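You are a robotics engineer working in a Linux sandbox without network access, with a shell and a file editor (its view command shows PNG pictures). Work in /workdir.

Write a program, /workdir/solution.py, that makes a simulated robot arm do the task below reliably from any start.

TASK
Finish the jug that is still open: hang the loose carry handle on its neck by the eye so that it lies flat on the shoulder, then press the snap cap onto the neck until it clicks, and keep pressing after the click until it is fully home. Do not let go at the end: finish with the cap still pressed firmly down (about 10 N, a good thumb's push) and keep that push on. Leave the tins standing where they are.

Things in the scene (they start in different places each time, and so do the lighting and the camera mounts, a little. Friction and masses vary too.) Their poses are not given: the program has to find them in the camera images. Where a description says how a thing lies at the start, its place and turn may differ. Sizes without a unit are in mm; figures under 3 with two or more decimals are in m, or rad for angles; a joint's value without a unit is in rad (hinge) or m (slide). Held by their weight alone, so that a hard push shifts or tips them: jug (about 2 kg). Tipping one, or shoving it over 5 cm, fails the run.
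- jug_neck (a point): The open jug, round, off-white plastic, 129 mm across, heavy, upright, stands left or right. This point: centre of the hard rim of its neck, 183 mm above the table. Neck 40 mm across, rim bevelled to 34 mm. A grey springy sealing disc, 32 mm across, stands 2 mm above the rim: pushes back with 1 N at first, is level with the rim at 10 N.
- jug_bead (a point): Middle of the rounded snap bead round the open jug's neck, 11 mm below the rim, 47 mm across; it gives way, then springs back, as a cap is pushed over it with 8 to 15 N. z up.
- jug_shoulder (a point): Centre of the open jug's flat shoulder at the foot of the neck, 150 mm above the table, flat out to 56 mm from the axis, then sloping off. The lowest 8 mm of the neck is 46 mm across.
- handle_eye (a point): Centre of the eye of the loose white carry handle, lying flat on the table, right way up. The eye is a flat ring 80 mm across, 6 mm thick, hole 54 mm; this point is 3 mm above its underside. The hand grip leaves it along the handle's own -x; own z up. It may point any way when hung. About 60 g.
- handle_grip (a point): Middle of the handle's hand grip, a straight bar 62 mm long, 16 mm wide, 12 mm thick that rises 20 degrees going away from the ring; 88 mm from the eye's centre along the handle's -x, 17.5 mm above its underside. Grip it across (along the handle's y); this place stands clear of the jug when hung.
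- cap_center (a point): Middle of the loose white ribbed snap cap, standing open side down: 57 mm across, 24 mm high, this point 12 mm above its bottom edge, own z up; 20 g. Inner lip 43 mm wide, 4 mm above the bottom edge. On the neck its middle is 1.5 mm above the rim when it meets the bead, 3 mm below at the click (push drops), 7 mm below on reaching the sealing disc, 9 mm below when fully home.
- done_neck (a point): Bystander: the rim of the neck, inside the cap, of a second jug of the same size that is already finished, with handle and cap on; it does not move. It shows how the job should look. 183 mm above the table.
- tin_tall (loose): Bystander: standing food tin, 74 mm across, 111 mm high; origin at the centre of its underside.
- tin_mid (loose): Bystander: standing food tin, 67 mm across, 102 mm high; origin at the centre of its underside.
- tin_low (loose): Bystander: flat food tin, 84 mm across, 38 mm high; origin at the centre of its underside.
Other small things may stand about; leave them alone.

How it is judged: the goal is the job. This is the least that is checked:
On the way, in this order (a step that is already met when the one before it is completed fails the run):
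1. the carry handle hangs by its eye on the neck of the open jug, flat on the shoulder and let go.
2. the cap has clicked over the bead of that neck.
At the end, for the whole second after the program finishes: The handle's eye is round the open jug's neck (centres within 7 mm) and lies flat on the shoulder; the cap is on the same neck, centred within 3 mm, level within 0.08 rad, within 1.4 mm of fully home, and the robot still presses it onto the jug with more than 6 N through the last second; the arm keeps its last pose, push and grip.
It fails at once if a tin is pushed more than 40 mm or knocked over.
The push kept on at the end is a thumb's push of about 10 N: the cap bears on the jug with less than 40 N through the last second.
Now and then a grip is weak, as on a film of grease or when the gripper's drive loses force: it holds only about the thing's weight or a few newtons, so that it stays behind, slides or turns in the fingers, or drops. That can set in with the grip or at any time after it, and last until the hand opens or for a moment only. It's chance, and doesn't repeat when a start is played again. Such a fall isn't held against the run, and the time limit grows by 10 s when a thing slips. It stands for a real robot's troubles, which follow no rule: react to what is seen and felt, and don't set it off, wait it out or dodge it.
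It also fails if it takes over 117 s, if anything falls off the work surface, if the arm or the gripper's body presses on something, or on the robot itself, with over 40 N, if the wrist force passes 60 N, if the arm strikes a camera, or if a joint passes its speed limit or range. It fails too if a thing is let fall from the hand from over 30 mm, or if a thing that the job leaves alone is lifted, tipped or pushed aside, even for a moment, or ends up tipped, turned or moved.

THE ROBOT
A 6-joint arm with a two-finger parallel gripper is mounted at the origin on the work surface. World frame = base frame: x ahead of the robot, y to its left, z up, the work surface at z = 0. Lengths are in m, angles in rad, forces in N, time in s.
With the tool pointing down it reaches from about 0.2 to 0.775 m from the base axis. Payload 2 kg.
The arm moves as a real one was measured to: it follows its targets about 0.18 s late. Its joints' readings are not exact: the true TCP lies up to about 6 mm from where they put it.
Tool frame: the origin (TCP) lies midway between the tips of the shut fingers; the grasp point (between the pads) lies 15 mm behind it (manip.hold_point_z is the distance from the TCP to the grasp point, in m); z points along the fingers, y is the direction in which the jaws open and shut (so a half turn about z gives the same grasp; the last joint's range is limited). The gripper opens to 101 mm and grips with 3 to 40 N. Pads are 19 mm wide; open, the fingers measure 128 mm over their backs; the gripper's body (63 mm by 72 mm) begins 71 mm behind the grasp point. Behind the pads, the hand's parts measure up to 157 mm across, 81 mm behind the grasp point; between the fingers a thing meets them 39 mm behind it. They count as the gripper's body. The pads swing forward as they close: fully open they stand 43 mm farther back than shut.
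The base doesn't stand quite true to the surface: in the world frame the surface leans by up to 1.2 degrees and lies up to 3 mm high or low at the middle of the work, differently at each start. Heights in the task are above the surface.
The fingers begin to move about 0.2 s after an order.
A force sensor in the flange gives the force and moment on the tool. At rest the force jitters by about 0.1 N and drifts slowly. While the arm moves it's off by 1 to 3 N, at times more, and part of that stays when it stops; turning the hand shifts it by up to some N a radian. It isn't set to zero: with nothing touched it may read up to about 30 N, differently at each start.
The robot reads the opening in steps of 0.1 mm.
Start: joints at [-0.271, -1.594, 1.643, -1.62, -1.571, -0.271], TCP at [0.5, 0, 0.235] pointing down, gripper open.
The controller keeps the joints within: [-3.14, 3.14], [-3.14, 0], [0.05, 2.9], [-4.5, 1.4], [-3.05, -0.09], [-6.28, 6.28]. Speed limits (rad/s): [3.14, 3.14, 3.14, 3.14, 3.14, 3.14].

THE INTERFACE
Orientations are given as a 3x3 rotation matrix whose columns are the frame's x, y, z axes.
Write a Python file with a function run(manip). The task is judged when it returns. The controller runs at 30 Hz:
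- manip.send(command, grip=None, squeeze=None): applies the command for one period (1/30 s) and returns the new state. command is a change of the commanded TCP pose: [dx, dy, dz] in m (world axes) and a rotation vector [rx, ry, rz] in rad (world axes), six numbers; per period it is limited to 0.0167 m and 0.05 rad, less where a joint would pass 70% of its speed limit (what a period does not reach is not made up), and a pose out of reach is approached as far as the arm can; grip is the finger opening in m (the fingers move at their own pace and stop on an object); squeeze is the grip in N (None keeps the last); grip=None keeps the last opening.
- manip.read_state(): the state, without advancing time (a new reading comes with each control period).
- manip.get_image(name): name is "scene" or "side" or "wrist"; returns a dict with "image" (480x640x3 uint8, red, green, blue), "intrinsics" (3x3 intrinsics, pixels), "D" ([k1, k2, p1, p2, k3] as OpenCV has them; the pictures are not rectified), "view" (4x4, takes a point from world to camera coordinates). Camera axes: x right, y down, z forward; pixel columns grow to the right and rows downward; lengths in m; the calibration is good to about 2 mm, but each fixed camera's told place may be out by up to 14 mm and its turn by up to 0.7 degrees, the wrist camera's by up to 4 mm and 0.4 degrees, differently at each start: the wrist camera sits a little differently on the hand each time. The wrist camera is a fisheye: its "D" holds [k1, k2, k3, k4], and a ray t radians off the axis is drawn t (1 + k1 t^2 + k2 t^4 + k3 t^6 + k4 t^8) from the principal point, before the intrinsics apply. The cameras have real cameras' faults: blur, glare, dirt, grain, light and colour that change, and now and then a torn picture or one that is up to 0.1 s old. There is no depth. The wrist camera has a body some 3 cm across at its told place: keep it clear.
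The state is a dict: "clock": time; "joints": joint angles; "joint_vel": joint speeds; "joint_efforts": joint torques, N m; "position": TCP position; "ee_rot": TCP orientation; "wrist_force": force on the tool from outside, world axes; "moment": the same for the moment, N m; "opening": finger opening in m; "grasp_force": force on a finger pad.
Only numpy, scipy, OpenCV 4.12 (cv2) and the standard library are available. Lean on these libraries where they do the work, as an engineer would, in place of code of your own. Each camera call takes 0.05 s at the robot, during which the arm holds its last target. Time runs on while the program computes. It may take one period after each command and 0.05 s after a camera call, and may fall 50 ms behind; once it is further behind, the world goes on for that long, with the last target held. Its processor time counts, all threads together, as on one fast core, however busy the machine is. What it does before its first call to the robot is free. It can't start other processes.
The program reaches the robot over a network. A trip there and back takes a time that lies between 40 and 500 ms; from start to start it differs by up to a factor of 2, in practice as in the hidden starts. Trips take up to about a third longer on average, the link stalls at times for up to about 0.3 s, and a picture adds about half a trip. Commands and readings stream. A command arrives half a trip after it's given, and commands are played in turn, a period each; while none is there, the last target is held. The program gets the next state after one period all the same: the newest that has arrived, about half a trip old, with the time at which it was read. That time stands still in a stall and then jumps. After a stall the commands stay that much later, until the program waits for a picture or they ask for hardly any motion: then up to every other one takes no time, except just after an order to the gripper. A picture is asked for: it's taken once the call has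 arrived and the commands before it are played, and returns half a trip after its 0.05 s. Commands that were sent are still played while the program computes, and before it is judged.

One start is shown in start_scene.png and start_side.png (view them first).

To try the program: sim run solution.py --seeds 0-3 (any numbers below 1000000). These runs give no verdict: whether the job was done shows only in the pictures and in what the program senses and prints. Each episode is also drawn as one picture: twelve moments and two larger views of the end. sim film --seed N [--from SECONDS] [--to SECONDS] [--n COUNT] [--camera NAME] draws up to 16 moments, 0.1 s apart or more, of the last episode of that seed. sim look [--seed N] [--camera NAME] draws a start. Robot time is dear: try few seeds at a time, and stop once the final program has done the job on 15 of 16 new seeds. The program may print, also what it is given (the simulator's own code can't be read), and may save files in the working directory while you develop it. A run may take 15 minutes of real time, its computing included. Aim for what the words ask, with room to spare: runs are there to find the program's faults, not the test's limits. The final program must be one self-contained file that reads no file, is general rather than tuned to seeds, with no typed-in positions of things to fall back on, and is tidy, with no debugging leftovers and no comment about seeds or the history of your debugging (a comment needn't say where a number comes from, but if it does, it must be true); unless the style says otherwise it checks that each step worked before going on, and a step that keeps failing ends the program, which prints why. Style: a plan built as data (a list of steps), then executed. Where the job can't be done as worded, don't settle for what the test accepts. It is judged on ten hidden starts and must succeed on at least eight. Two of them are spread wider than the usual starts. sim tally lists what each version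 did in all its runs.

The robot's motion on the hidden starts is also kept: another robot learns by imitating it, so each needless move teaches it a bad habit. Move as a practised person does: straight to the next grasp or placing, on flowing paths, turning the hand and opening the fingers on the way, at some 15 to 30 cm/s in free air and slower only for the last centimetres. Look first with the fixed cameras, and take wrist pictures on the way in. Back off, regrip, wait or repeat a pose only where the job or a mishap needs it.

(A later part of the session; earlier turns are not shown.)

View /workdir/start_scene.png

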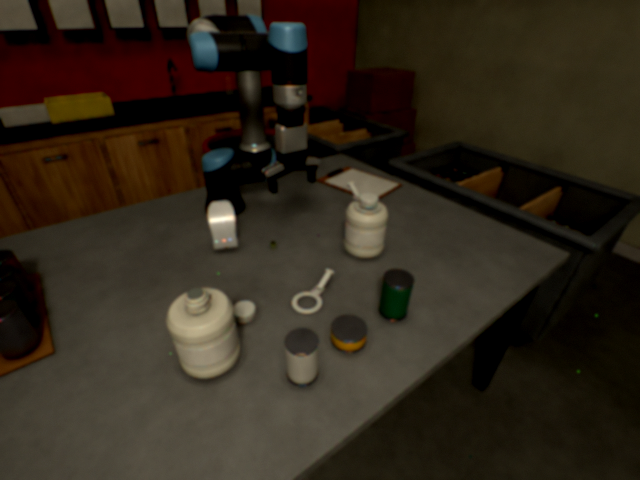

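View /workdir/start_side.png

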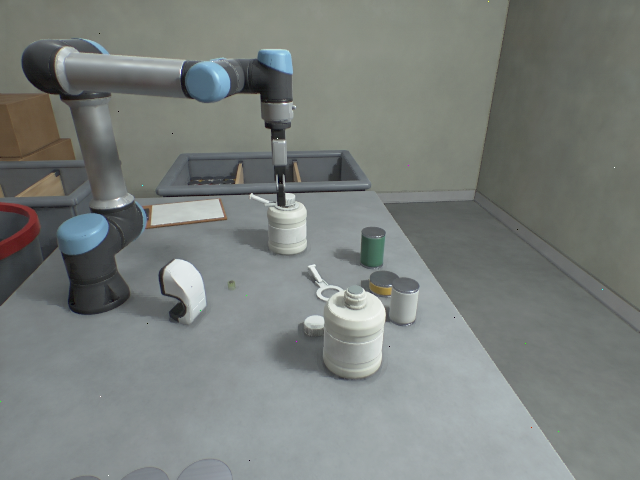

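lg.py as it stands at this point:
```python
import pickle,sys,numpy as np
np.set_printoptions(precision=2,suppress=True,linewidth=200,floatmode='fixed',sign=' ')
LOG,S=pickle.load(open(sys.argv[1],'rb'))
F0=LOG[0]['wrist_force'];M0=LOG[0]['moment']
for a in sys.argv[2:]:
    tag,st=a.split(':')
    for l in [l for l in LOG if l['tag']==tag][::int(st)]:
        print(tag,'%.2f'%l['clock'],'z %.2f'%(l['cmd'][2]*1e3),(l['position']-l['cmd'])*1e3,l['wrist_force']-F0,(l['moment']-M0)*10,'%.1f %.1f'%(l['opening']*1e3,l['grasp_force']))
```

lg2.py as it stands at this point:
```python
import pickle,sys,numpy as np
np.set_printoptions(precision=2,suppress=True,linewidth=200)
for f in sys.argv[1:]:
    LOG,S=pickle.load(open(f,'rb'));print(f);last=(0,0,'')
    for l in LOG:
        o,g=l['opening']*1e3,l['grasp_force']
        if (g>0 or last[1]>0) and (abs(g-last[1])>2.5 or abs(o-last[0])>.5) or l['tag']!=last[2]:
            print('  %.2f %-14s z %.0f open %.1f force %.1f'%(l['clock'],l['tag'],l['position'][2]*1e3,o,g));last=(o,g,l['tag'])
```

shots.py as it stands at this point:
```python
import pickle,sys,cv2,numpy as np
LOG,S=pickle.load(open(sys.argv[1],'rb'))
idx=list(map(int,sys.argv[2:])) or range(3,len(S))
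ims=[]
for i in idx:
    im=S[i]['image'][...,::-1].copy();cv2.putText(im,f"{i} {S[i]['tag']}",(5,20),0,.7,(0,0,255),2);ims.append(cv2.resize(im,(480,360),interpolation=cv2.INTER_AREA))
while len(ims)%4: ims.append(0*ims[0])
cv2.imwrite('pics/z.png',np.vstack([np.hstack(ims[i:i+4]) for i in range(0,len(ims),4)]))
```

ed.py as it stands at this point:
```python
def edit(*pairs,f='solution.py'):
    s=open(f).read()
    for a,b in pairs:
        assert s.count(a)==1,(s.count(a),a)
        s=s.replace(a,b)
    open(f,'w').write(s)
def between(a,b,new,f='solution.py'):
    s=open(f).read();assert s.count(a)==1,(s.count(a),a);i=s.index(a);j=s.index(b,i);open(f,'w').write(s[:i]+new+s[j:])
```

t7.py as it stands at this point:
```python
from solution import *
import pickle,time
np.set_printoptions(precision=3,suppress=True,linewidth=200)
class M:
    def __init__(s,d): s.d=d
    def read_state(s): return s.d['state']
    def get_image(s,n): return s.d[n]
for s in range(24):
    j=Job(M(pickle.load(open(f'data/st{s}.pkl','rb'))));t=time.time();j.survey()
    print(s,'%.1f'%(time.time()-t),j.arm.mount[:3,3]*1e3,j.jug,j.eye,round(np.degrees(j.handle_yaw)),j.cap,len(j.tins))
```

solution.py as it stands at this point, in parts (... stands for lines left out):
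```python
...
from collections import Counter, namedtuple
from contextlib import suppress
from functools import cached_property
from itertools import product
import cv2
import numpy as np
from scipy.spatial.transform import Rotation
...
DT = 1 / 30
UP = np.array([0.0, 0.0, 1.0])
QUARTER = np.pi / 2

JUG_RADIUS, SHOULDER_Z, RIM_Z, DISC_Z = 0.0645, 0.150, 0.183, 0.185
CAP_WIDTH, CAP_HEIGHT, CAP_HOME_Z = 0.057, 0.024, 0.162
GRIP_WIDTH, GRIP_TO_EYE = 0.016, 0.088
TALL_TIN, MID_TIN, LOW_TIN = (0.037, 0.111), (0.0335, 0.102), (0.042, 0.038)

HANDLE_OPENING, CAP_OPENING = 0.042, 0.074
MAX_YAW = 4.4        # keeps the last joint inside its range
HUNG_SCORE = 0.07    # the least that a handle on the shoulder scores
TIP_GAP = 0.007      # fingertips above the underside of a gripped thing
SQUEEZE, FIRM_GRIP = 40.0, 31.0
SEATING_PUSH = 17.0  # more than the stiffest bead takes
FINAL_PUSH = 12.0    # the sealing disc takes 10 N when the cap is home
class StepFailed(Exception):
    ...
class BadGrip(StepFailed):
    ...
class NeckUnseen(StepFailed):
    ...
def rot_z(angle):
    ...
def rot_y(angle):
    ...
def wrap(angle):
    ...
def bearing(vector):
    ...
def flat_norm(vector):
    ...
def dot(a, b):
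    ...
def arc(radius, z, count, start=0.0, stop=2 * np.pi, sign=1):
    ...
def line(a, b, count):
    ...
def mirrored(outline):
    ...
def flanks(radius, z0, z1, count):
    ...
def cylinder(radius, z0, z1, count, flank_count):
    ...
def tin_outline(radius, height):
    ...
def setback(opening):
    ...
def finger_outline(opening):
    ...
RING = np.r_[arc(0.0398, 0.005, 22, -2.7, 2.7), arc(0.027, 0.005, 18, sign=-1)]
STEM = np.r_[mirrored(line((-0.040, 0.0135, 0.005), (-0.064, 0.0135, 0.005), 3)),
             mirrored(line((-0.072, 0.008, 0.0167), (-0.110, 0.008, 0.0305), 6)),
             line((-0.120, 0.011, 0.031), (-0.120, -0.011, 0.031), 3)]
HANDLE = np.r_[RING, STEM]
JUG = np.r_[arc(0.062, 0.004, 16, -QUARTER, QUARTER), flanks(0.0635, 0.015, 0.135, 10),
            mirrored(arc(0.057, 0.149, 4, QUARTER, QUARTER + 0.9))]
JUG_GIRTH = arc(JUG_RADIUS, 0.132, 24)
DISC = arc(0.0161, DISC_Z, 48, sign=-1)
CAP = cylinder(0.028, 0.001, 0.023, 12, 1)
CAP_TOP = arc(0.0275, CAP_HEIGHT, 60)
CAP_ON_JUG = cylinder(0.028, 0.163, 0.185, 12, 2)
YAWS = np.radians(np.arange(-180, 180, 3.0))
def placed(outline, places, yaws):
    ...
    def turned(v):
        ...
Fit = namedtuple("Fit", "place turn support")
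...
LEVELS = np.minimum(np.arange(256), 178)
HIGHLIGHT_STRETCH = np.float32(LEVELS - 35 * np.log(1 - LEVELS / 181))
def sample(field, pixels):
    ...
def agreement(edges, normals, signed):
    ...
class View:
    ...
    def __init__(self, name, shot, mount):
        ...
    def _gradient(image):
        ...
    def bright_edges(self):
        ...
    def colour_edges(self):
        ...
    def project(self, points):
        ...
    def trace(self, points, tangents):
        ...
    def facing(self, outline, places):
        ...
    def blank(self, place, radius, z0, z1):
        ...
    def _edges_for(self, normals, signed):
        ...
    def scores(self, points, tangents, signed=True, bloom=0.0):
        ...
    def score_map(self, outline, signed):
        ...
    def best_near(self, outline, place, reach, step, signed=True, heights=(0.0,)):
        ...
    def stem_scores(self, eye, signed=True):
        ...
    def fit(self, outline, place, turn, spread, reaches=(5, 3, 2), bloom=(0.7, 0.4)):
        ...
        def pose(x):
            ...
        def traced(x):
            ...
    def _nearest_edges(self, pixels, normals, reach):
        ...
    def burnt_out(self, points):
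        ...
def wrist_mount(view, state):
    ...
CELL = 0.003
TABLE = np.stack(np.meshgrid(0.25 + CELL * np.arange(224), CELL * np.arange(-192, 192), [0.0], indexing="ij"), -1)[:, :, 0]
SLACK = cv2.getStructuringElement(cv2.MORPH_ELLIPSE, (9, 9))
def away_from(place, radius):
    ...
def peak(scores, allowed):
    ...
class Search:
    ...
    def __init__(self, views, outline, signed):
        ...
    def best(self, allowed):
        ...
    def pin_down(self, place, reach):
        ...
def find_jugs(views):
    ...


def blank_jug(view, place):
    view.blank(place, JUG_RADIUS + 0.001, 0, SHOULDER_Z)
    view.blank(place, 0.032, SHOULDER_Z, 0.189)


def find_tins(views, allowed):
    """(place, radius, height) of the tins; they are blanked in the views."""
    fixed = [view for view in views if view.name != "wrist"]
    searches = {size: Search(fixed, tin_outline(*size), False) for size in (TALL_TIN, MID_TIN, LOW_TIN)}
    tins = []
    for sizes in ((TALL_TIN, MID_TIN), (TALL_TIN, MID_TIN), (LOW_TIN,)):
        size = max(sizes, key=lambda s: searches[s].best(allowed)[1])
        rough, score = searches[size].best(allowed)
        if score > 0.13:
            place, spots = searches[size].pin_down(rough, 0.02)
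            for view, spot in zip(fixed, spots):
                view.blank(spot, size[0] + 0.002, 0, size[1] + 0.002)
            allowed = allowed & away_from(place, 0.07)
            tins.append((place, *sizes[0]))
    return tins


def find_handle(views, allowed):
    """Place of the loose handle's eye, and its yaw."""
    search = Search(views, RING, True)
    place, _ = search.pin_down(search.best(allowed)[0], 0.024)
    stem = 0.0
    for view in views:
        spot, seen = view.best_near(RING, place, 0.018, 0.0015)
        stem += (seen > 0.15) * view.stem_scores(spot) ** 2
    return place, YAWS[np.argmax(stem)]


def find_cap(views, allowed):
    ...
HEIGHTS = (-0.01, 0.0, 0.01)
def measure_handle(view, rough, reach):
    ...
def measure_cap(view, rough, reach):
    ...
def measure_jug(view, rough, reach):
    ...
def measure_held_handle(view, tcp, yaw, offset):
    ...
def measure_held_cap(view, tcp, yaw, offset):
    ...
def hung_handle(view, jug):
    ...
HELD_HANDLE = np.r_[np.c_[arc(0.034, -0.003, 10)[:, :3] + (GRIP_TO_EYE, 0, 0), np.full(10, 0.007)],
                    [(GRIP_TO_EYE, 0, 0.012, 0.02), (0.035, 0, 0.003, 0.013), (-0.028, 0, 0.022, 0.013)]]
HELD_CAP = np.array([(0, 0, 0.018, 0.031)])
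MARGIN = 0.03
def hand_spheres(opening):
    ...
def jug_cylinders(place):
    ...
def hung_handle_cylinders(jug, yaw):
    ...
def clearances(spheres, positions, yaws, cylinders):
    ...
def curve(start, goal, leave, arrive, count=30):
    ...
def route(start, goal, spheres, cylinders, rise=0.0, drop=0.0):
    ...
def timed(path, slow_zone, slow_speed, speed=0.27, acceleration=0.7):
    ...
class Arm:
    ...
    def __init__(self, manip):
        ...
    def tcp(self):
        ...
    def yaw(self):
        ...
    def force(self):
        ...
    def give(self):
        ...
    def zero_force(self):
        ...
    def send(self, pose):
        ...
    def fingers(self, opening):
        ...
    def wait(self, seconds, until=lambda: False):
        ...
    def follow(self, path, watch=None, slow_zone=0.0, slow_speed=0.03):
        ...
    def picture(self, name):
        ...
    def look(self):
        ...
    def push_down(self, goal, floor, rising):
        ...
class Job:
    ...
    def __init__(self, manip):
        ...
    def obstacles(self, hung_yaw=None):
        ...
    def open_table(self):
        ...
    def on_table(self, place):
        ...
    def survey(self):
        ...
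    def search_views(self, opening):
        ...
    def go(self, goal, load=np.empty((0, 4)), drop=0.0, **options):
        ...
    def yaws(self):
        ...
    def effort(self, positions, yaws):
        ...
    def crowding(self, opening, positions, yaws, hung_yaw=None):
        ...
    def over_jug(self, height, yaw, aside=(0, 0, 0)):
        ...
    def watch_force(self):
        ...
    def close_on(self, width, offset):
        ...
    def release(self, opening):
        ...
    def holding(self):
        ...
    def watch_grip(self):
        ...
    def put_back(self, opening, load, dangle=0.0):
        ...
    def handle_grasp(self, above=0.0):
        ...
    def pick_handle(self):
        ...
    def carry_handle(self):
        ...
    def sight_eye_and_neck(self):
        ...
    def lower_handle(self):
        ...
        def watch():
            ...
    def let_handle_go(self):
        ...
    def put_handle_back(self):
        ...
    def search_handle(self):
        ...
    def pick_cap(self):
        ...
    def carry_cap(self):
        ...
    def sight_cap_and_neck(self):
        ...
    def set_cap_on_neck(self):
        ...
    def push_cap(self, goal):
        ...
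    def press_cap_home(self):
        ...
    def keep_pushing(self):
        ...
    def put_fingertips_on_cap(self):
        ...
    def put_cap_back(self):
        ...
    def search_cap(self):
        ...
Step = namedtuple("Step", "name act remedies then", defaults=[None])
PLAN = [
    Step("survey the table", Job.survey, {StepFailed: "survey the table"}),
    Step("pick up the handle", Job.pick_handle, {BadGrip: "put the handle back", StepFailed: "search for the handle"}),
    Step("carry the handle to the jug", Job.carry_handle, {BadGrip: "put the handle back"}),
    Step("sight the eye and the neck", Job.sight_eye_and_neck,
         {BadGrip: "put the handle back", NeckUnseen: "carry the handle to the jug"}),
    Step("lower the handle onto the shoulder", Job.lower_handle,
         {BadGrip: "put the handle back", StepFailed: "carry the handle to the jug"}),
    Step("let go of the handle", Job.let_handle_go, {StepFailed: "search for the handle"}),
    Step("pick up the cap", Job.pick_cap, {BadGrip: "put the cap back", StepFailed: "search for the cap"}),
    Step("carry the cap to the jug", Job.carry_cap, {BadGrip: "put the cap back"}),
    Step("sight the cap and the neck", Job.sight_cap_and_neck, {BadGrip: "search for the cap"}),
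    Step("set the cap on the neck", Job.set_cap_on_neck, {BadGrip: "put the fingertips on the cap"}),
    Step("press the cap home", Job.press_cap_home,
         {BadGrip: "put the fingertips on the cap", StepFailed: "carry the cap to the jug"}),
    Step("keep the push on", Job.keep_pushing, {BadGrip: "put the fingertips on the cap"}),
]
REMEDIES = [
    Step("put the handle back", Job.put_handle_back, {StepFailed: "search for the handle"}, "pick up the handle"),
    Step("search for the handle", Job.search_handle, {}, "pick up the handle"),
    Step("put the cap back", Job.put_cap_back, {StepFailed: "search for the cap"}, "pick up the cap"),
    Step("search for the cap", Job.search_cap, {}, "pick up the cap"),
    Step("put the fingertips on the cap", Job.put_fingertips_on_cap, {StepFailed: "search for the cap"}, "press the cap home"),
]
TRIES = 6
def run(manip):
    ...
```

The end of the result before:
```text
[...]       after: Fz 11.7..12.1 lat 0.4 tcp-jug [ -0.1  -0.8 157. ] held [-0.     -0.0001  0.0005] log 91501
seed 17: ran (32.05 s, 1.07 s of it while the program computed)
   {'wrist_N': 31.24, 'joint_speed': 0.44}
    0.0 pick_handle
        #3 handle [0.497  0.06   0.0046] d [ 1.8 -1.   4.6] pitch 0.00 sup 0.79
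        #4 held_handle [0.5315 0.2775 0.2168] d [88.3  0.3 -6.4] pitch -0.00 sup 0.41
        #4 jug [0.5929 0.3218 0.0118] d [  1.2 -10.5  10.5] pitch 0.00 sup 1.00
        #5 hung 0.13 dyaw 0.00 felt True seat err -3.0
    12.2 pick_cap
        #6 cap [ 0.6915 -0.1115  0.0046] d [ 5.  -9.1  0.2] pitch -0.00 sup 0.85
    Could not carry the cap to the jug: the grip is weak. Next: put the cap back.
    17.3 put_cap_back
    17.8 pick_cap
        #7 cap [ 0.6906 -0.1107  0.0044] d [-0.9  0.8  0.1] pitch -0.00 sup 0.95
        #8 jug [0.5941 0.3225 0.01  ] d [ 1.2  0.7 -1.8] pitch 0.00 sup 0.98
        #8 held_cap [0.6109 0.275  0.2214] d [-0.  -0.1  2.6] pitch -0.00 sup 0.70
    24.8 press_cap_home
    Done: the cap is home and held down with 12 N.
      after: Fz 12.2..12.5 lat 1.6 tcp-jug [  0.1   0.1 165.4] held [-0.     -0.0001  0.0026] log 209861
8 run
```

```bash
cd /workdir; python3 lg.py data/ex_209861.pkl press_cap_home:4 keep_pushing:9 | cut -c10-; python3 lg2.py data/ex_209861.pkl data/ex_39728.pkl; python3 shots.py data/ex_209861.pkl 3 4 5 6 7 8 9 10
```

View /workdir/pics/z.png

```text
_home 24.82 z 188.43 [ 0.49 -1.43 10.13] [-1.18 -3.30  0.77] [-1.10  2.66 -8.27] 55.3 47.0
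_home 24.94 z 188.43 [ 0.12 -0.37  5.26] [-1.42 -3.30  0.53] [-1.47  2.40 -8.58] 55.3 47.0
_home 25.08 z 187.32 [ 0.01 -0.09  2.71] [-1.22 -2.34  0.66] [-1.71  2.61 -8.24] 55.3 47.0
_home 25.21 z 185.72 [-0.03 -0.05  3.11] [-1.35 -3.07  0.42] [-1.54  2.36 -8.09] 55.3 47.0
_home 25.34 z 184.28 [ 0.01  0.00  4.07] [-1.56 -3.10  0.58] [-1.66  2.43 -8.18] 55.3 47.0
_home 25.48 z 183.36 [ 0.01  0.01  3.94] [-1.17 -2.97  0.79] [-1.50  2.59 -8.21] 55.3 47.0
_home 25.62 z 182.09 [ 0.16  0.08  3.82] [-0.88 -2.27  3.53] [ 0.77 -0.05 -8.37] 55.3 47.2
_home 25.74 z 181.26 [ 0.35  0.18  3.94] [-1.53 -2.72  7.70] [ 0.01  2.31 -8.05] 55.3 47.7
_home 25.88 z 180.81 [ 0.49  0.20  3.75] [-2.76 -3.19 11.62] [-1.24  5.16 -8.03] 55.3 48.0
_home 26.01 z 180.25 [ 0.51  0.23  3.47] [-2.90 -3.10 13.73] [-1.51  7.47 -8.14] 55.3 48.2
_home 26.14 z 179.37 [ 0.43  0.26  3.44] [-2.50 -3.15 11.15] [-0.76  6.87 -8.27] 55.3 48.0
_home 26.27 z 178.17 [ 0.29  0.23  3.61] [-1.44 -1.81  5.57] [ 1.71  3.62 -8.16] 55.3 47.5
_home 26.41 z 176.73 [ 0.04  0.21  3.68] [-0.35 -1.16 -1.44] [ 4.07  0.15 -8.24] 55.3 46.9
_home 26.55 z 175.13 [-0.14  0.11  3.76] [-0.68 -0.93 -3.74] [ 3.44  0.12 -8.16] 55.3 46.7
_home 26.68 z 173.71 [-0.14  0.08  4.17] [-1.23 -2.12 -1.03] [ 0.85  2.78 -8.30] 55.3 46.9
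_home 26.81 z 172.98 [ 0.05  0.06  4.00] [-1.87 -2.77  4.39] [-1.18  4.49 -8.22] 55.3 47.3
_home 26.94 z 172.17 [ 0.21  0.08  3.74] [-2.92 -3.24  8.45] [-2.66  7.41 -8.17] 55.3 47.7
_home 27.08 z 171.55 [ 0.34  0.12  3.69] [-6.50 -4.79 16.66] [-6.21 16.53 -8.19] 55.3 48.4
ing 27.14 z 171.93 [ 0.46  0.14  3.27] [-7.32 -5.47 19.32] [-7.69 19.86 -8.20] 55.3 48.7
ing 27.45 z 174.33 [ 0.97  0.29  0.61] [-11.16  -7.07  29.42] [-12.41  30.87  -8.16] 55.3 49.5
ing 27.75 z 174.05 [ 0.99  0.23  1.33] [-2.46 -3.52 11.66] [-2.91  4.73 -8.37] 55.3 48.0
ing 28.04 z 173.88 [ 0.91  0.22  1.53] [ 1.24 -2.39  9.86] [ 1.05 -6.22 -8.18] 55.3 47.8
ing 28.34 z 173.80 [ 0.83  0.22  1.59] [ 0.73 -2.45 11.20] [ 0.80 -5.84 -8.33] 55.3 48.0
ing 28.64 z 173.78 [ 0.86  0.19  1.55] [ 0.13 -2.49 11.97] [ 0.22 -4.05 -8.31] 55.3 48.0
data/ex_209861.pkl
  2.02 pick_handle    z 235 open 100.7 force 0.0
  6.81 pick_handle    z 12 open 14.8 force 29.0
  6.84 pick_handle    z 12 open 14.5 force 36.3
  6.88 carry_handle   z 12 open 14.5 force 36.3
  8.64 sight_eye_and_neck z 200 open 14.5 force 35.6
  9.39 lower_handle   z 223 open 14.5 force 35.6
  11.69 let_handle_go  z 166 open 14.5 force 36.0
  12.13 let_handle_go  z 166 open 15.2 force 20.3
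  12.16 let_handle_go  z 166 open 17.6 force 0.0
  12.62 pick_cap       z 165 open 42.0 force 0.0
  17.02 pick_cap       z 2 open 57.4 force 3.7
  17.05 pick_cap       z 2 open 55.9 force 40.9
  17.09 carry_cap      z 2 open 55.9 force 41.9
  17.22 carry_cap      z 2 open 55.9 force 38.0
  17.26 carry_cap      z 2 open 56.6 force 12.8
  17.28 put_cap_back   z 2 open 56.8 force 5.4
  17.32 put_cap_back   z 2 open 56.9 force 2.1
  17.72 put_cap_back   z 8 open 59.9 force 0.0
  17.79 pick_cap       z 8 open 69.4 force 0.0
  20.84 pick_cap       z 2 open 58.4 force 0.2
  20.88 pick_cap       z 2 open 56.0 force 41.2
  20.91 carry_cap      z 2 open 56.0 force 41.3
  23.14 sight_cap_and_neck z 223 open 56.0 force 41.3
  23.81 set_cap_on_neck z 219 open 56.0 force 41.3
  24.32 set_cap_on_neck z 219 open 56.6 force 21.4
  24.34 set_cap_on_neck z 218 open 57.2 force 9.6
  24.38 set_cap_on_neck z 218 open 57.7 force 2.8
  24.51 set_cap_on_neck z 215 open 55.3 force 47.7
  24.82 press_cap_home z 199 open 55.3 force 47.0
  27.14 keep_pushing   z 175 open 55.3 force 48.7
  28.88 after          z 175 open 55.3 force 48.0
data/ex_39728.pkl
  1.90 pick_handle    z 235 open 100.7 force 0.0
  6.51 pick_handle    z 12 open 16.8 force 0.3
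  6.54 pick_handle    z 12 open 14.3 force 36.2
  6.58 carry_handle   z 12 open 14.3 force 36.4
  6.74 carry_handle   z 12 open 15.2 force 15.6
  6.78 put_handle_back z 12 open 15.6 force 6.4
  6.81 put_handle_back z 12 open 15.9 force 2.4
  7.24 put_handle_back z 18 open 20.0 force 0.0
  7.31 pick_handle    z 19 open 28.3 force 0.0
  10.43 pick_handle    z 12 open 14.2 force 36.0
  10.46 carry_handle   z 12 open 14.2 force 36.3
  12.22 sight_eye_and_neck z 199 open 14.2 force 35.6
  13.00 lower_handle   z 226 open 14.2 force 35.6
  14.99 let_handle_go  z 161 open 14.2 force 36.2
  15.47 let_handle_go  z 161 open 15.0 force 22.2
  15.50 let_handle_go  z 161 open 18.3 force 0.0
  16.01 pick_cap       z 160 open 42.0 force 0.0
  19.75 pick_cap       z 2 open 57.5 force 6.0
  19.78 pick_cap       z 2 open 56.0 force 39.1
  19.81 carry_cap      z 2 open 56.0 force 38.9
  19.98 carry_cap      z 2 open 56.6 force 21.5
  20.02 put_cap_back   z 2 open 56.8 force 18.2
  20.45 put_cap_back   z 7 open 57.4 force 6.4
  20.48 put_cap_back   z 8 open 60.9 force 0.0
  20.55 pick_cap       z 8 open 69.3 force 0.0
  23.81 pick_cap       z 3 open 56.0 force 38.6
  23.84 carry_cap      z 3 open 56.0 force 39.0
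  25.41 sight_cap_and_neck z 199 open 55.9 force 41.3
  26.12 set_cap_on_neck z 211 open 55.9 force 41.3
  27.15 press_cap_home z 195 open 55.9 force 41.3
  30.18 press_cap_home z 165 open 55.7 force 43.9
  30.58 keep_pushing   z 164 open 55.7 force 44.8
  32.22 after          z 164 open 55.7 force 44.3
```

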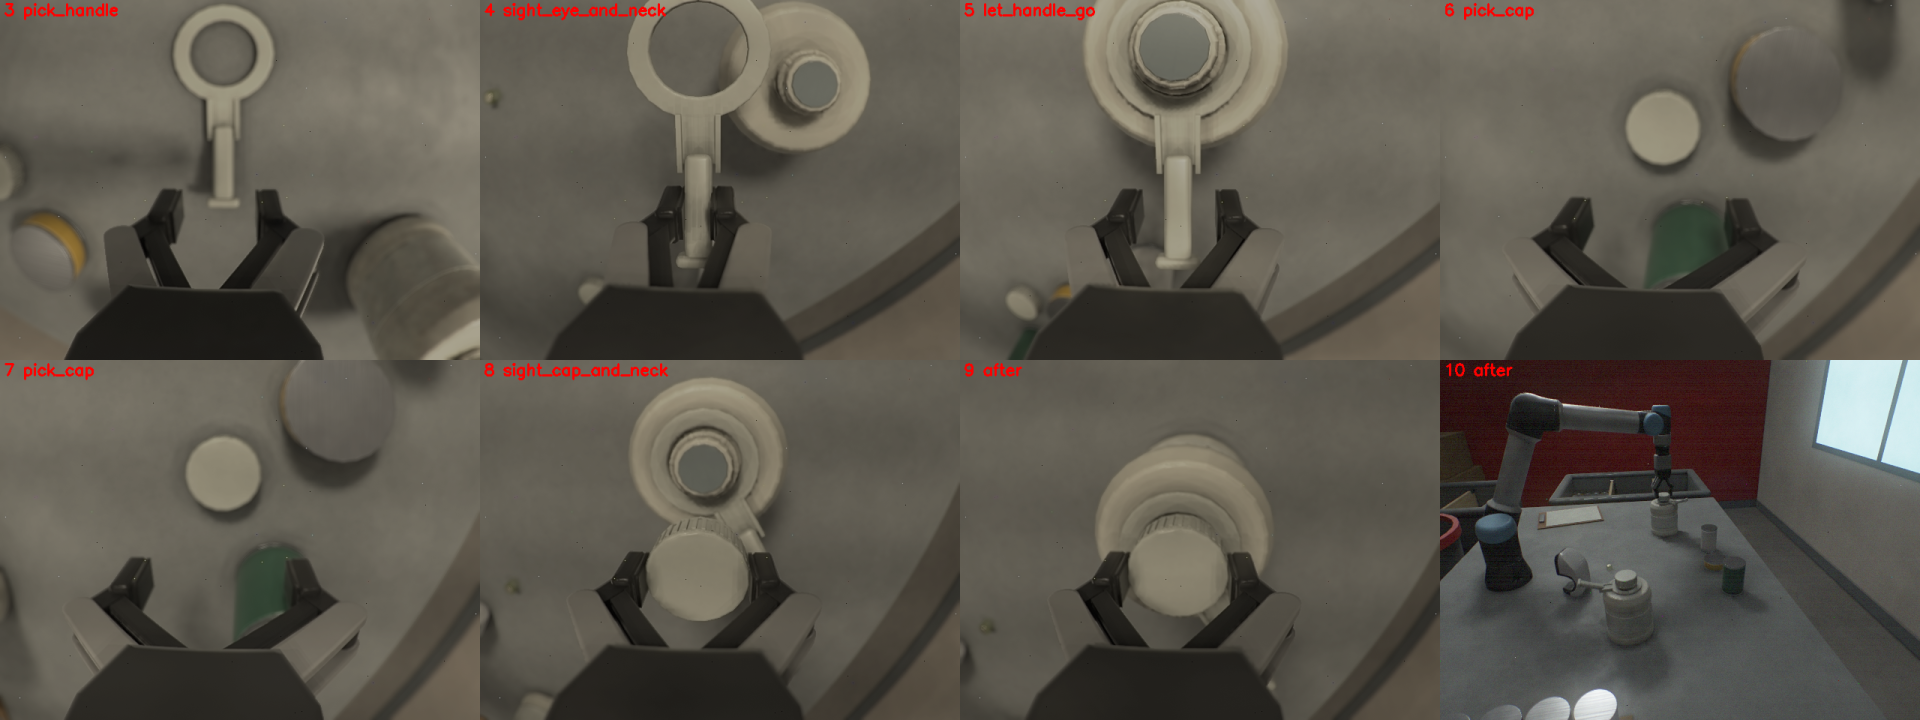

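```bash
cd /workdir; cat > paths.py <<'E'
import pickle,sys,cv2,numpy as np
P=[]
for k in sys.argv[1:]:
    LOG,S=pickle.load(open(f'data/ex_{k}.pkl','rb'));j=S[-1]['job']
    im=np.full((640,480,3),255,np.uint8)
    top=lambda p:(int(240-p[1]*470),int(400-(p[0]-.1)*470));side=lambda p:(int(240-p[1]*470),int(620-p[2]*700))
    for q,c in((j['jug'],(0,150,0)),(j['done_jug'],(120,120,120))):
        cv2.circle(im,top(q),30,c,1);cv2.rectangle(im,side(q+[0,.0645,0]),side(q+[0,-.0645,.15]),c,1)
    for q,r,h in j['tins']: cv2.circle(im,top(q),int(r*470),(200,0,200),1)
    for i,l in enumerate(LOG):
        c={'pick_handle':(255,0,0),'pick_cap':(0,140,255),'carry_cap':(0,0,255),'carry_handle':(200,200,0)}.get(l['tag'],(0,0,0));p=l['position']
        cv2.circle(im,top(p),1,c,-1);cv2.circle(im,side(p),1,c,-1)
        if i%8==0: cv2.line(im,top(p),top(p+.03*l['ee_rot'][:,0]),c,1)
    P.append(im)
    print(k,[round(float(np.abs(s['state']['joint_vel']).max()),3) for s in S[3:-2]],[round(float(np.linalg.norm(s['state']['position']-s['cmd'])*1e3),1) for s in S[3:-2]])
while len(P)%4:P.append(P[0]*0)
cv2.imwrite('pics/z.png',np.vstack([np.hstack(P[i:i+4]) for i in range(0,len(P),4)]))
E
python3 paths.py 53489 125052 64857 103281 36951 91501 83447 83006
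cat > t10.py <<'E'
from solution import *
import pickle
class M:
    def __init__(s,d): s.d=d
    def read_state(s): return s.d['state']
    def get_image(s,n): return s.d[n]
ims=[]
for s in range(24):
    d=pickle.load(open(f'data/st{s}.pkl','rb'));j=Job(M(d));j.survey();v=View('side',d['side'],np.eye(4));im=cv2.resize(d['side']['image'][...,::-1],None,fx=1.5,fy=1.5)
    for p,r,h in j.tins:
        for q in v.project(v.facing(tin_outline(r,h),p)[0]): cv2.circle(im,tuple(np.round(q*1.5).astype(int)),1,(0,0,255),-1)
    ims.append(im[290:520,450:690])
cv2.imwrite('pics/z0.png',np.vstack([np.hstack(ims[i:i+8]) for i in range(0,24,8)]))
E
python3 t10.py
```

View /workdir/pics/z.png

View /workdir/pics/z0.png

```text
53489 [0.004, 0.003, 0.002, 0.005, 0.006] [0.1, 0.2, 0.0, 0.2, 0.2]
125052 [0.009, 0.004, 0.003, 0.006, 0.004] [0.0, 0.2, 0.0, 0.2, 0.2]
64857 [0.009, 0.012, 0.001, 0.006, 0.003] [0.1, 0.1, 0.0, 0.2, 0.2]
103281 [0.007, 0.003, 0.001, 0.003, 0.002] [0.1, 0.2, 0.0, 0.1, 0.1]
36951 [0.007, 0.004, 0.001, 0.002, 0.004] [0.1, 0.2, 0.0, 0.1, 0.1]
91501 [0.009, 0.003, 0.001, 0.004, 0.003] [0.1, 0.1, 0.0, 0.2, 0.1]
83447 [0.009, 0.008, 0.0, 0.003, 0.003] [0.0, 0.1, 0.0, 0.2, 0.1]
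83006 [0.009, 0.003, 0.001, 0.006, 0.004] [0.1, 0.2, 0.0, 0.2, 0.1]
```

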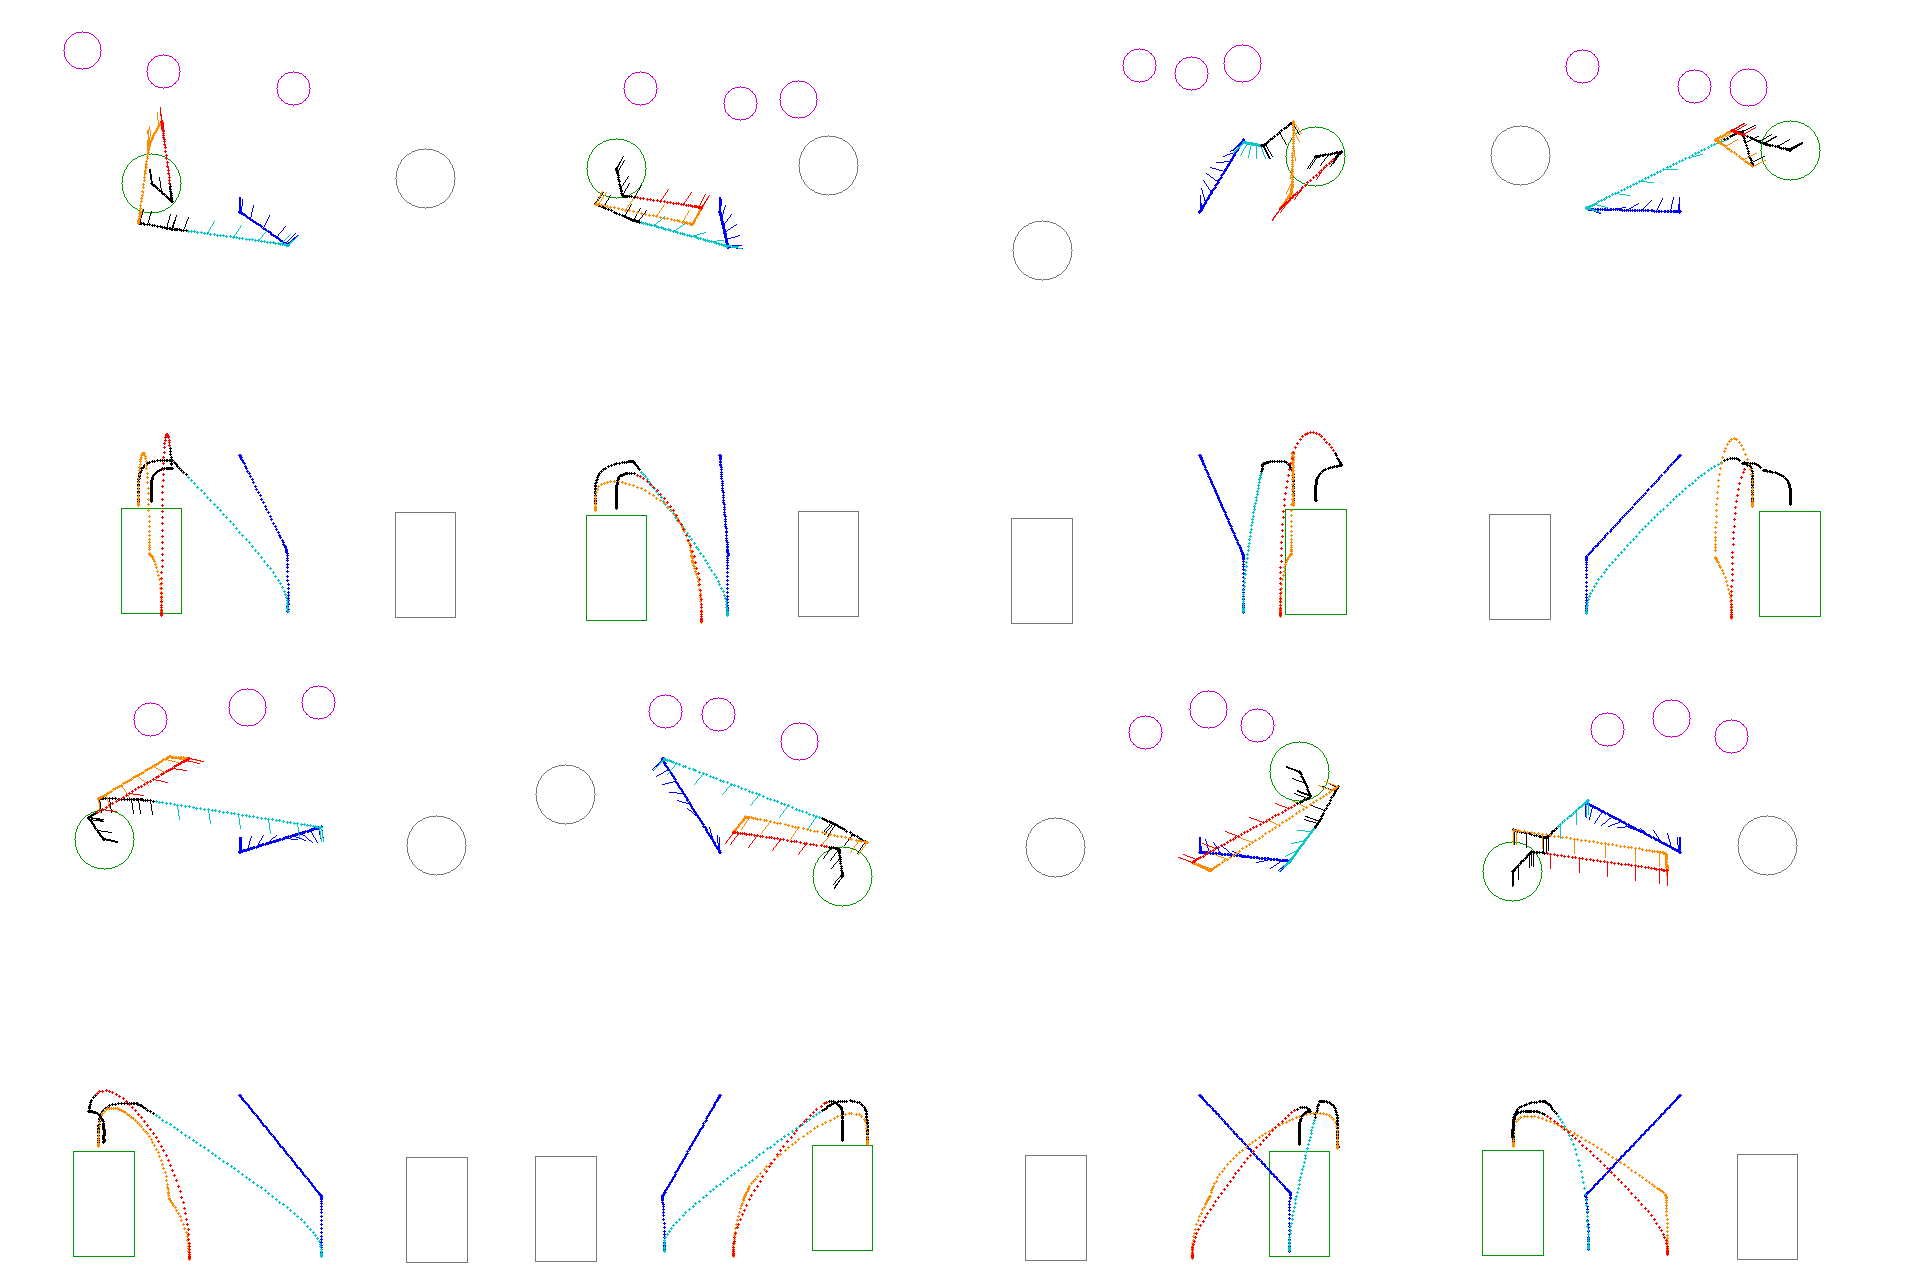

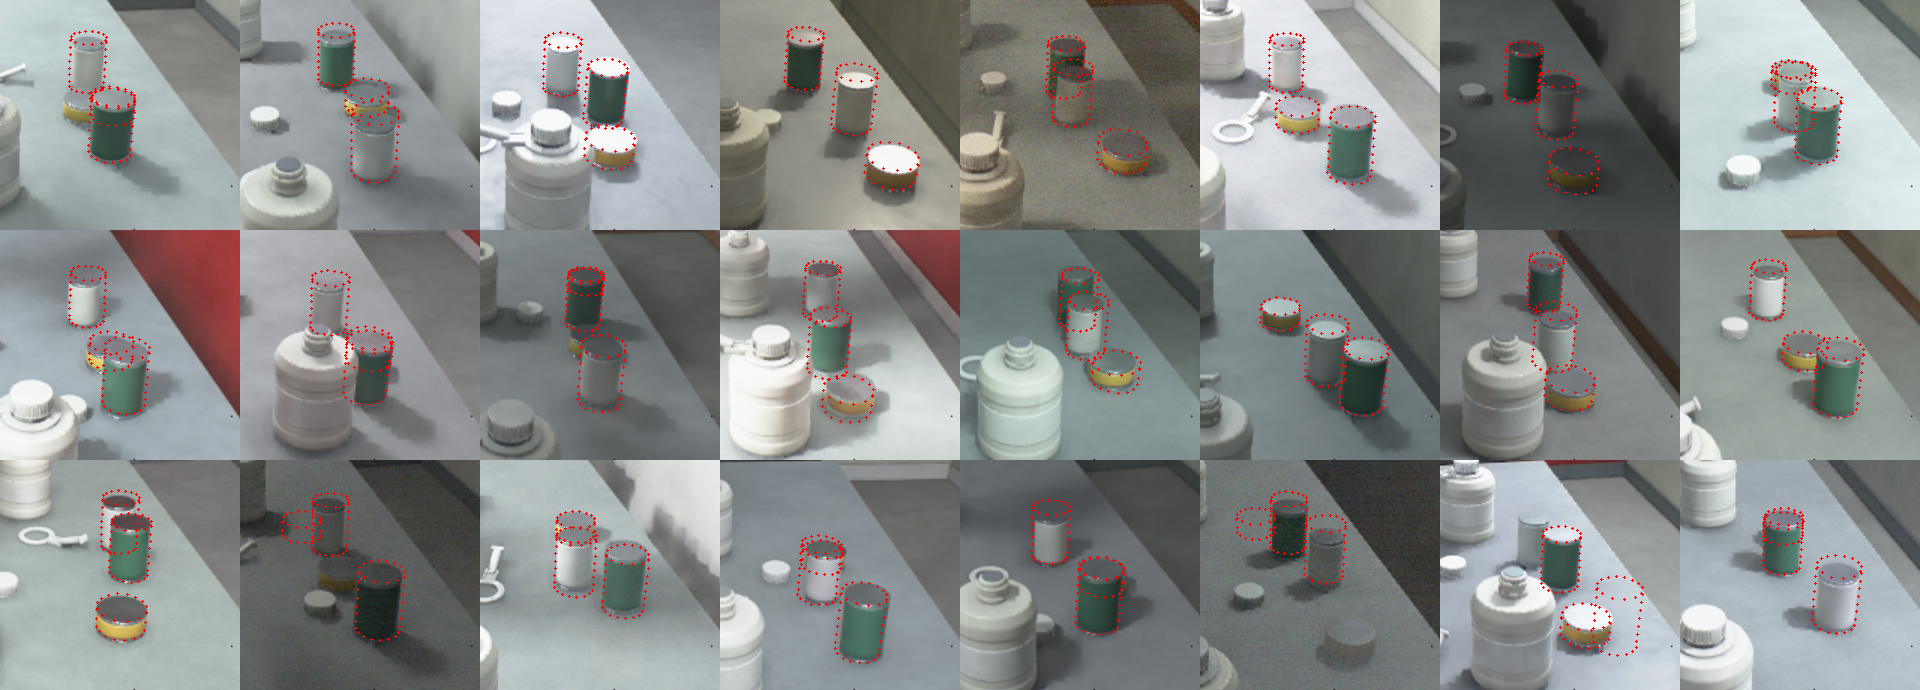

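```bash
cd /workdir; python3 - <<'E'
from ed import *
between("def find_tins(","def find_handle(",'''def find_tins(views, allowed):
    """(place, radius, height) of the tins, clearest first; each is blanked before the next is sought."""
    fixed = [view for view in views if view.name != "wrist"]
    tins, sizes = [], [TALL_TIN, MID_TIN, LOW_TIN]
    while sizes:
        searches = {size: Search(fixed, tin_outline(*size), False) for size in sizes}
        size = max(sizes, key=lambda s: searches[s].best(allowed)[1])
        rough, score = searches[size].best(allowed)
        if score < 0.08:
            break
        place, spots = searches[size].pin_down(rough, 0.02)
        for view, spot in zip(fixed, spots):
            view.blank(spot, size[0] + 0.002, 0, size[1] + 0.002)
        allowed = allowed & away_from(place, 0.07)
        tins.append((place, *(size if size == LOW_TIN else TALL_TIN)))
        sizes.remove(size)
        if size != LOW_TIN and sum(tin[1:] == TALL_TIN for tin in tins) == 1:
            sizes.append(size)  # the two standing tins are too alike to be told apart
        else:
            sizes = [s for s in sizes if (s == LOW_TIN) != (size == LOW_TIN)]
    return tins


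''')
between("    tins, sizes = [], [TALL","def find_handle(",'''    tins, sought = [], [STANDING_TIN, STANDING_TIN, LOW_TIN]
    while sought:
        searches = {size: Search(fixed, tin_outline(*size), False) for size in dict.fromkeys(sought)}
        size = max(searches, key=lambda s: searches[s].best(allowed)[1])
        rough, score = searches[size].best(allowed)
        if score < 0.08:
            break
        place, spots = searches[size].pin_down(rough, 0.02)
        for view, spot in zip(fixed, spots):
            view.blank(spot, size[0] + 0.004, 0, size[1] + 0.005)
        allowed = allowed & away_from(place, 0.07)
        tins.append((place, size[0] + 0.002, size[1] + 0.005))
        sought.remove(size)
    return tins


''')
edit(("TALL_TIN, MID_TIN, LOW_TIN = (0.037, 0.111), (0.0335, 0.102), (0.042, 0.038)","STANDING_TIN, LOW_TIN = (0.0352, 0.1065), (0.042, 0.038)  # radius, height; one size fits both standing tins"))
E
python3 t10.py; python3 t7.py | cut -c1-7,30-
```

View /workdir/pics/z0.png

```text
0 1.6 [[0.454 0.365 0.002] [0.517 0.201 0.   ] -180 [0.457 0.03  0.   ] 3
1 1.6 [[ 0.58  -0.383 -0.001] [ 0.575 -0.177 -0.001] 33 [0.604 0.019 0.004] 3
2 1.6 [[0.539 0.361 0.005] [ 0.557 -0.064  0.005] 30 [0.631 0.046 0.005] 3
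3 1.6 [.535 -0.215 -0.003] [ 0.452  0.177 -0.003] 84 [0.64  0.012 0.   ] 3
4 1.7 [[0.517 0.407 0.003] [ 0.585 -0.118  0.006] -105 [0.617 0.164 0.004] 3
5 1.5 [[ 0.489 -0.297  0.   ] [0.615 0.012 0.003] -132 [ 0.544 -0.117  0.002] 3
6 1.3 [[0.485 0.373 0.005] [ 0.542 -0.005  0.005] -60 [0.628 0.146 0.005] 3
7 1.3 [.435 -0.329  0.001] [ 0.483 -0.005  0.003] 96 [ 0.623 -0.185  0.006] 3
8 1.3 [[ 0.413  0.418 -0.003] [ 0.487  0.15  -0.002] 126 [ 0.667 -0.177 -0.   ] 3
9 1.2 [[ 0.667 -0.211  0.004] [ 0.418 -0.13   0.004] 135 [ 0.796  0.009 -0.   ] 3
10 1.3  [0.561 0.197 0.006] [ 0.489 -0.165  0.008] -48 [0.685 0.197 0.003] 3
11 1.4  [0.589 0.213 0.004] [ 0.415 -0.105  0.002] -96 [0.507 0.038 0.001] 3
12 1.8 0.617 -0.242  0.001] [ 0.583 -0.018 -0.003] 132 [ 0.507 -0.172  0.003] 3
13 1.9  [ 0.526 -0.355  0.005] [ 0.49  -0.005  0.003] 138 [ 0.562 -0.168  0.005] 3
14 1.4  [ 0.631 -0.235  0.002] [ 0.479  0.115 -0.002] -108 [ 0.673 -0.109  0.005] 3
15 1.7 .526 0.286 0.001] [ 0.466 -0.183 -0.002] -174 [ 0.695  0.111 -0.   ] 3
16 1.3  [ 0.452 -0.261  0.002] [ 0.632  0.182 -0.003] 138 [ 0.543 -0.031  0.001] 3
17 1.3 .591 0.333 0.001] [0.495 0.061 0.   ] -153 [ 0.689 -0.093  0.001] 3
18 1.5  [ 0.481 -0.36   0.005] [ 0.572 -0.02   0.003] -111 [0.448 0.143 0.001] 3
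19 1.4  [ 0.517 -0.27   0.004] [0.499 0.033 0.003] 132 [0.66  0.087 0.001] 3
20 1.5 0.562 -0.264  0.002] [ 0.598  0.051 -0.001] 72 [ 0.652 -0.161  0.006] 3
21 1.3 .547 0.374 0.002] [0.498 0.015 0.001] 63 [ 0.649 -0.023  0.007] 3
22 1.8  [ 0.639 -0.224  0.007] [ 0.472 -0.233  0.005] -126 [0.588 0.123 0.006] 3
23 1.6  [0.621 0.283 0.   ] [ 0.503 -0.188  0.004] -30 [ 0.475  0.197 -0.002] 3
```

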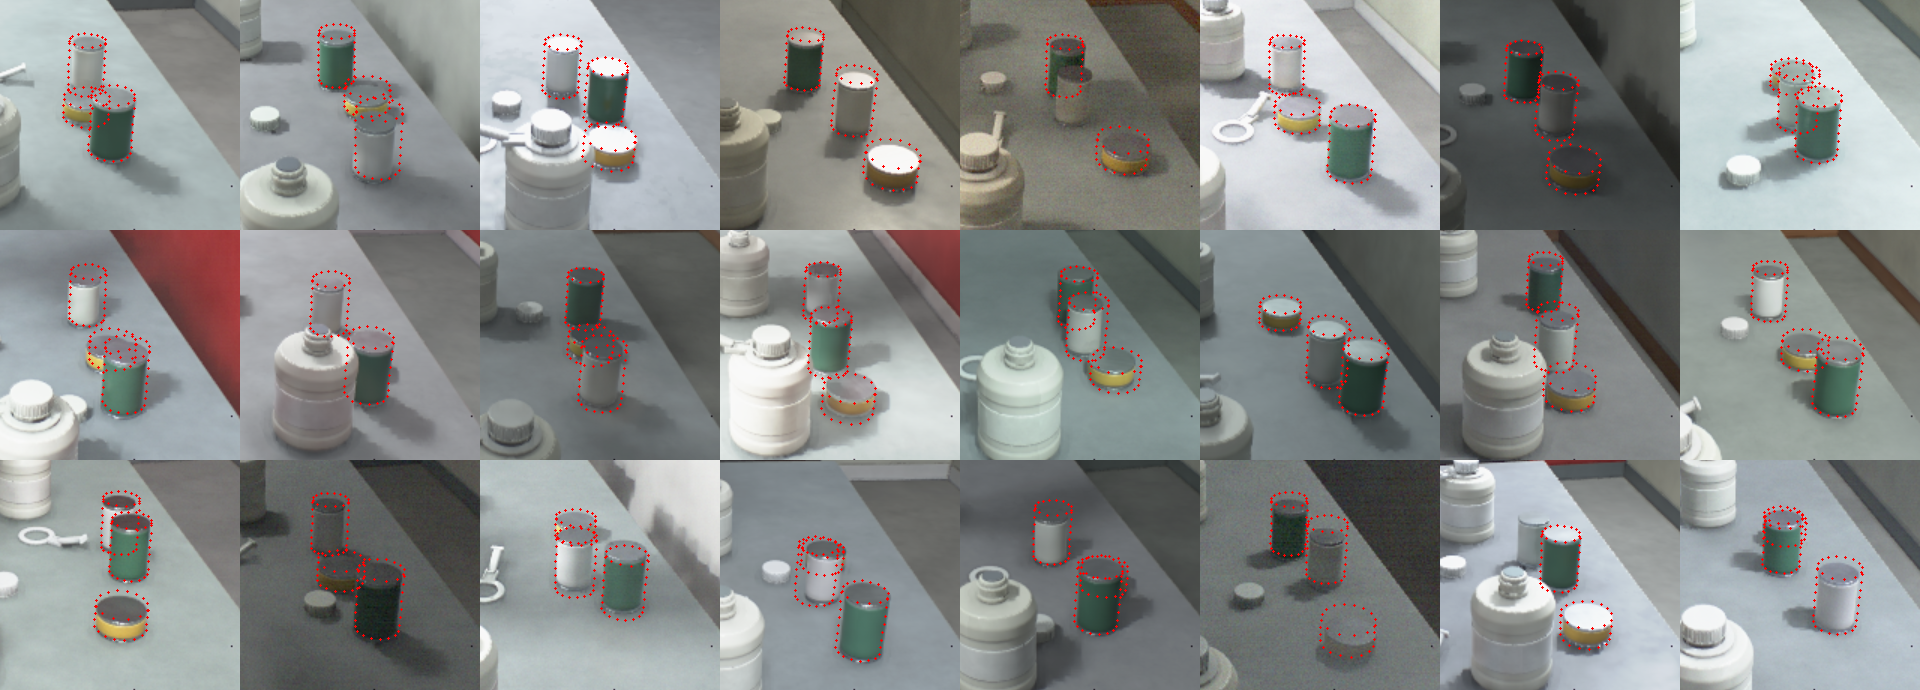

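```bash
cd /workdir; cat > t11.py <<'E'
from solution import *
import pickle,sys
np.set_printoptions(precision=2,suppress=True,linewidth=200)
for s in (4,9,22,8,17,21,0,20,10):
    d=pickle.load(open(f'data/st{s}.pkl','rb'));V=[View(n,d[n],np.eye(4)) for n in('side','scene','wrist')]
    a,b=find_jugs(V);al=away_from(a,.095)&away_from(b,.095);print(s,'cap',Search(V,CAP,True).best(al))
    fixed=V[:2];sought=[STANDING_TIN]*2+[LOW_TIN]
    while sought:
        S={z:Search(fixed,tin_outline(*z),False) for z in dict.fromkeys(sought)}
        z=max(S,key=lambda k:S[k].best(al)[1]);p,sc=S[z].best(al);p2,s2=S[z].best(al&away_from(p,.07))
        print('   ',z,p[:2],'%.2f'%sc,np.array([m[~away_from(p,.014)].max() for m in S[z].maps]),'next',p2[:2],'%.2f'%s2)
        p,sp=S[z].pin_down(p,.02)
        for v,q in zip(fixed,sp): v.blank(q,z[0]+.004,0,z[1]+.005)
        al=al&away_from(p,.07);sought.remove(z)
E
python3 t11.py
```

```text
4 cap (array([0.61, 0.17, 0.  ]), 0.4477393627166748)
    (0.0352, 0.1065) [0.76 0.14] 0.40 [0.37 0.56] next [0.75 0.02] 0.14
    (0.042, 0.038) [ 0.81 -0.14] 0.32 [0.28 0.52] next [ 0.59 -0.12] 0.15
    (0.0352, 0.1065) [ 0.28 -0.12] 0.11 [0.1  0.32] next [0.75 0.02] 0.11
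9 cap (array([0.47, 0.02, 0.  ]), 0.4315170645713806)
    (0.0352, 0.1065) [ 0.77 -0.12] 0.28 [0.37 0.41] next [0.75 0.1 ] 0.12
    (0.0352, 0.1065) [0.75 0.1 ] 0.12 [0.24 0.3 ] next [ 0.25 -0.11] 0.08
    (0.042, 0.038) [0.47 0.01] 0.12 [0.25 0.26] next [ 0.79 -0.01] 0.08
22 cap (array([0.58, 0.14, 0.  ]), 0.616786539554596)
    (0.042, 0.038) [ 0.79 -0.13] 0.67 [0.59 0.63] next [0.84 0.21] 0.17
    (0.0352, 0.1065) [0.79 0.06] 0.47 [0.59 0.45] next [ 0.25 -0.1 ] 0.10
    (0.0352, 0.1065) [ 0.25 -0.1 ] 0.10 [0.09 0.31] next [0.76 0.16] 0.09
8 cap (array([0.48, 0.13, 0.  ]), 0.2792927622795105)
    (0.0352, 0.1065) [ 0.76 -0.15] 0.49 [0.59 0.5 ] next [0.77 0.15] 0.23
    (0.042, 0.038) [ 0.78 -0.02] 0.24 [0.26 0.48] next [0.76 0.15] 0.09
    (0.0352, 0.1065) [0.77 0.15] 0.23 [0.33 0.41] next [ 0.49 -0.05] 0.09
17 cap (array([0.49, 0.05, 0.  ]), 0.4318869113922119)
    (0.0352, 0.1065) [ 0.77 -0.18] 0.34 [0.4  0.48] next [0.75 0.12] 0.23
    (0.0352, 0.1065) [0.75 0.12] 0.23 [0.27 0.45] next [ 0.28 -0.12] 0.08
    (0.042, 0.038) [ 0.74 -0.01] 0.16 [0.2  0.36] next [0.53 0.04] 0.11
21 cap (array([ 0.64, -0.01,  0.  ]), 0.39536648988723755)
    (0.0352, 0.1065) [0.76 0.15] 0.39 [0.44 0.52] next [0.8  0.04] 0.17
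    (0.042, 0.038) [ 0.78 -0.19] 0.18 [0.12 0.43] next [0.51 0.01] 0.11
    (0.0352, 0.1065) [0.81 0.03] 0.10 [0.07 0.32] next [ 0.72 -0.08] 0.05
0 cap (array([0.45, 0.03, 0.  ]), 0.3250086009502411)
    (0.0352, 0.1065) [ 0.75 -0.1 ] 0.37 [0.56 0.29] next [0.76 0.14] 0.15
    (0.0352, 0.1065) [0.76 0.14] 0.14 [0.36 0.16] next [ 0.25 -0.12] 0.08
    (0.042, 0.038) [0.73 0.02] 0.09 [0.22 0.24] next [ 0.32 -0.02] 0.05
20 cap (array([0.61, 0.05, 0.  ]), 0.3366498649120331)
    (0.0352, 0.1065) [ 0.76 -0.14] 0.45 [0.61 0.33] next [0.74 0.1 ] 0.19
    (0.042, 0.038) [ 0.81 -0.03] 0.20 [0.07 0.46] next [0.74 0.11] 0.10
    (0.0352, 0.1065) [0.74 0.1 ] 0.19 [0.32 0.31] next [ 0.27 -0.11] 0.10
10 cap (array([ 0.5 , -0.16,  0.  ]), 0.4927453100681305)
    (0.0352, 0.1065) [0.8  0.17] 0.53 [0.63 0.46] next [ 0.77 -0.12] 0.20
    (0.0352, 0.1065) [ 0.77 -0.12] 0.20 [0.33 0.34] next [ 0.49 -0.14] 0.11
    (0.042, 0.038) [0.79 0.04] 0.15 [0.14 0.38] next [ 0.52 -0.17] 0.14
```

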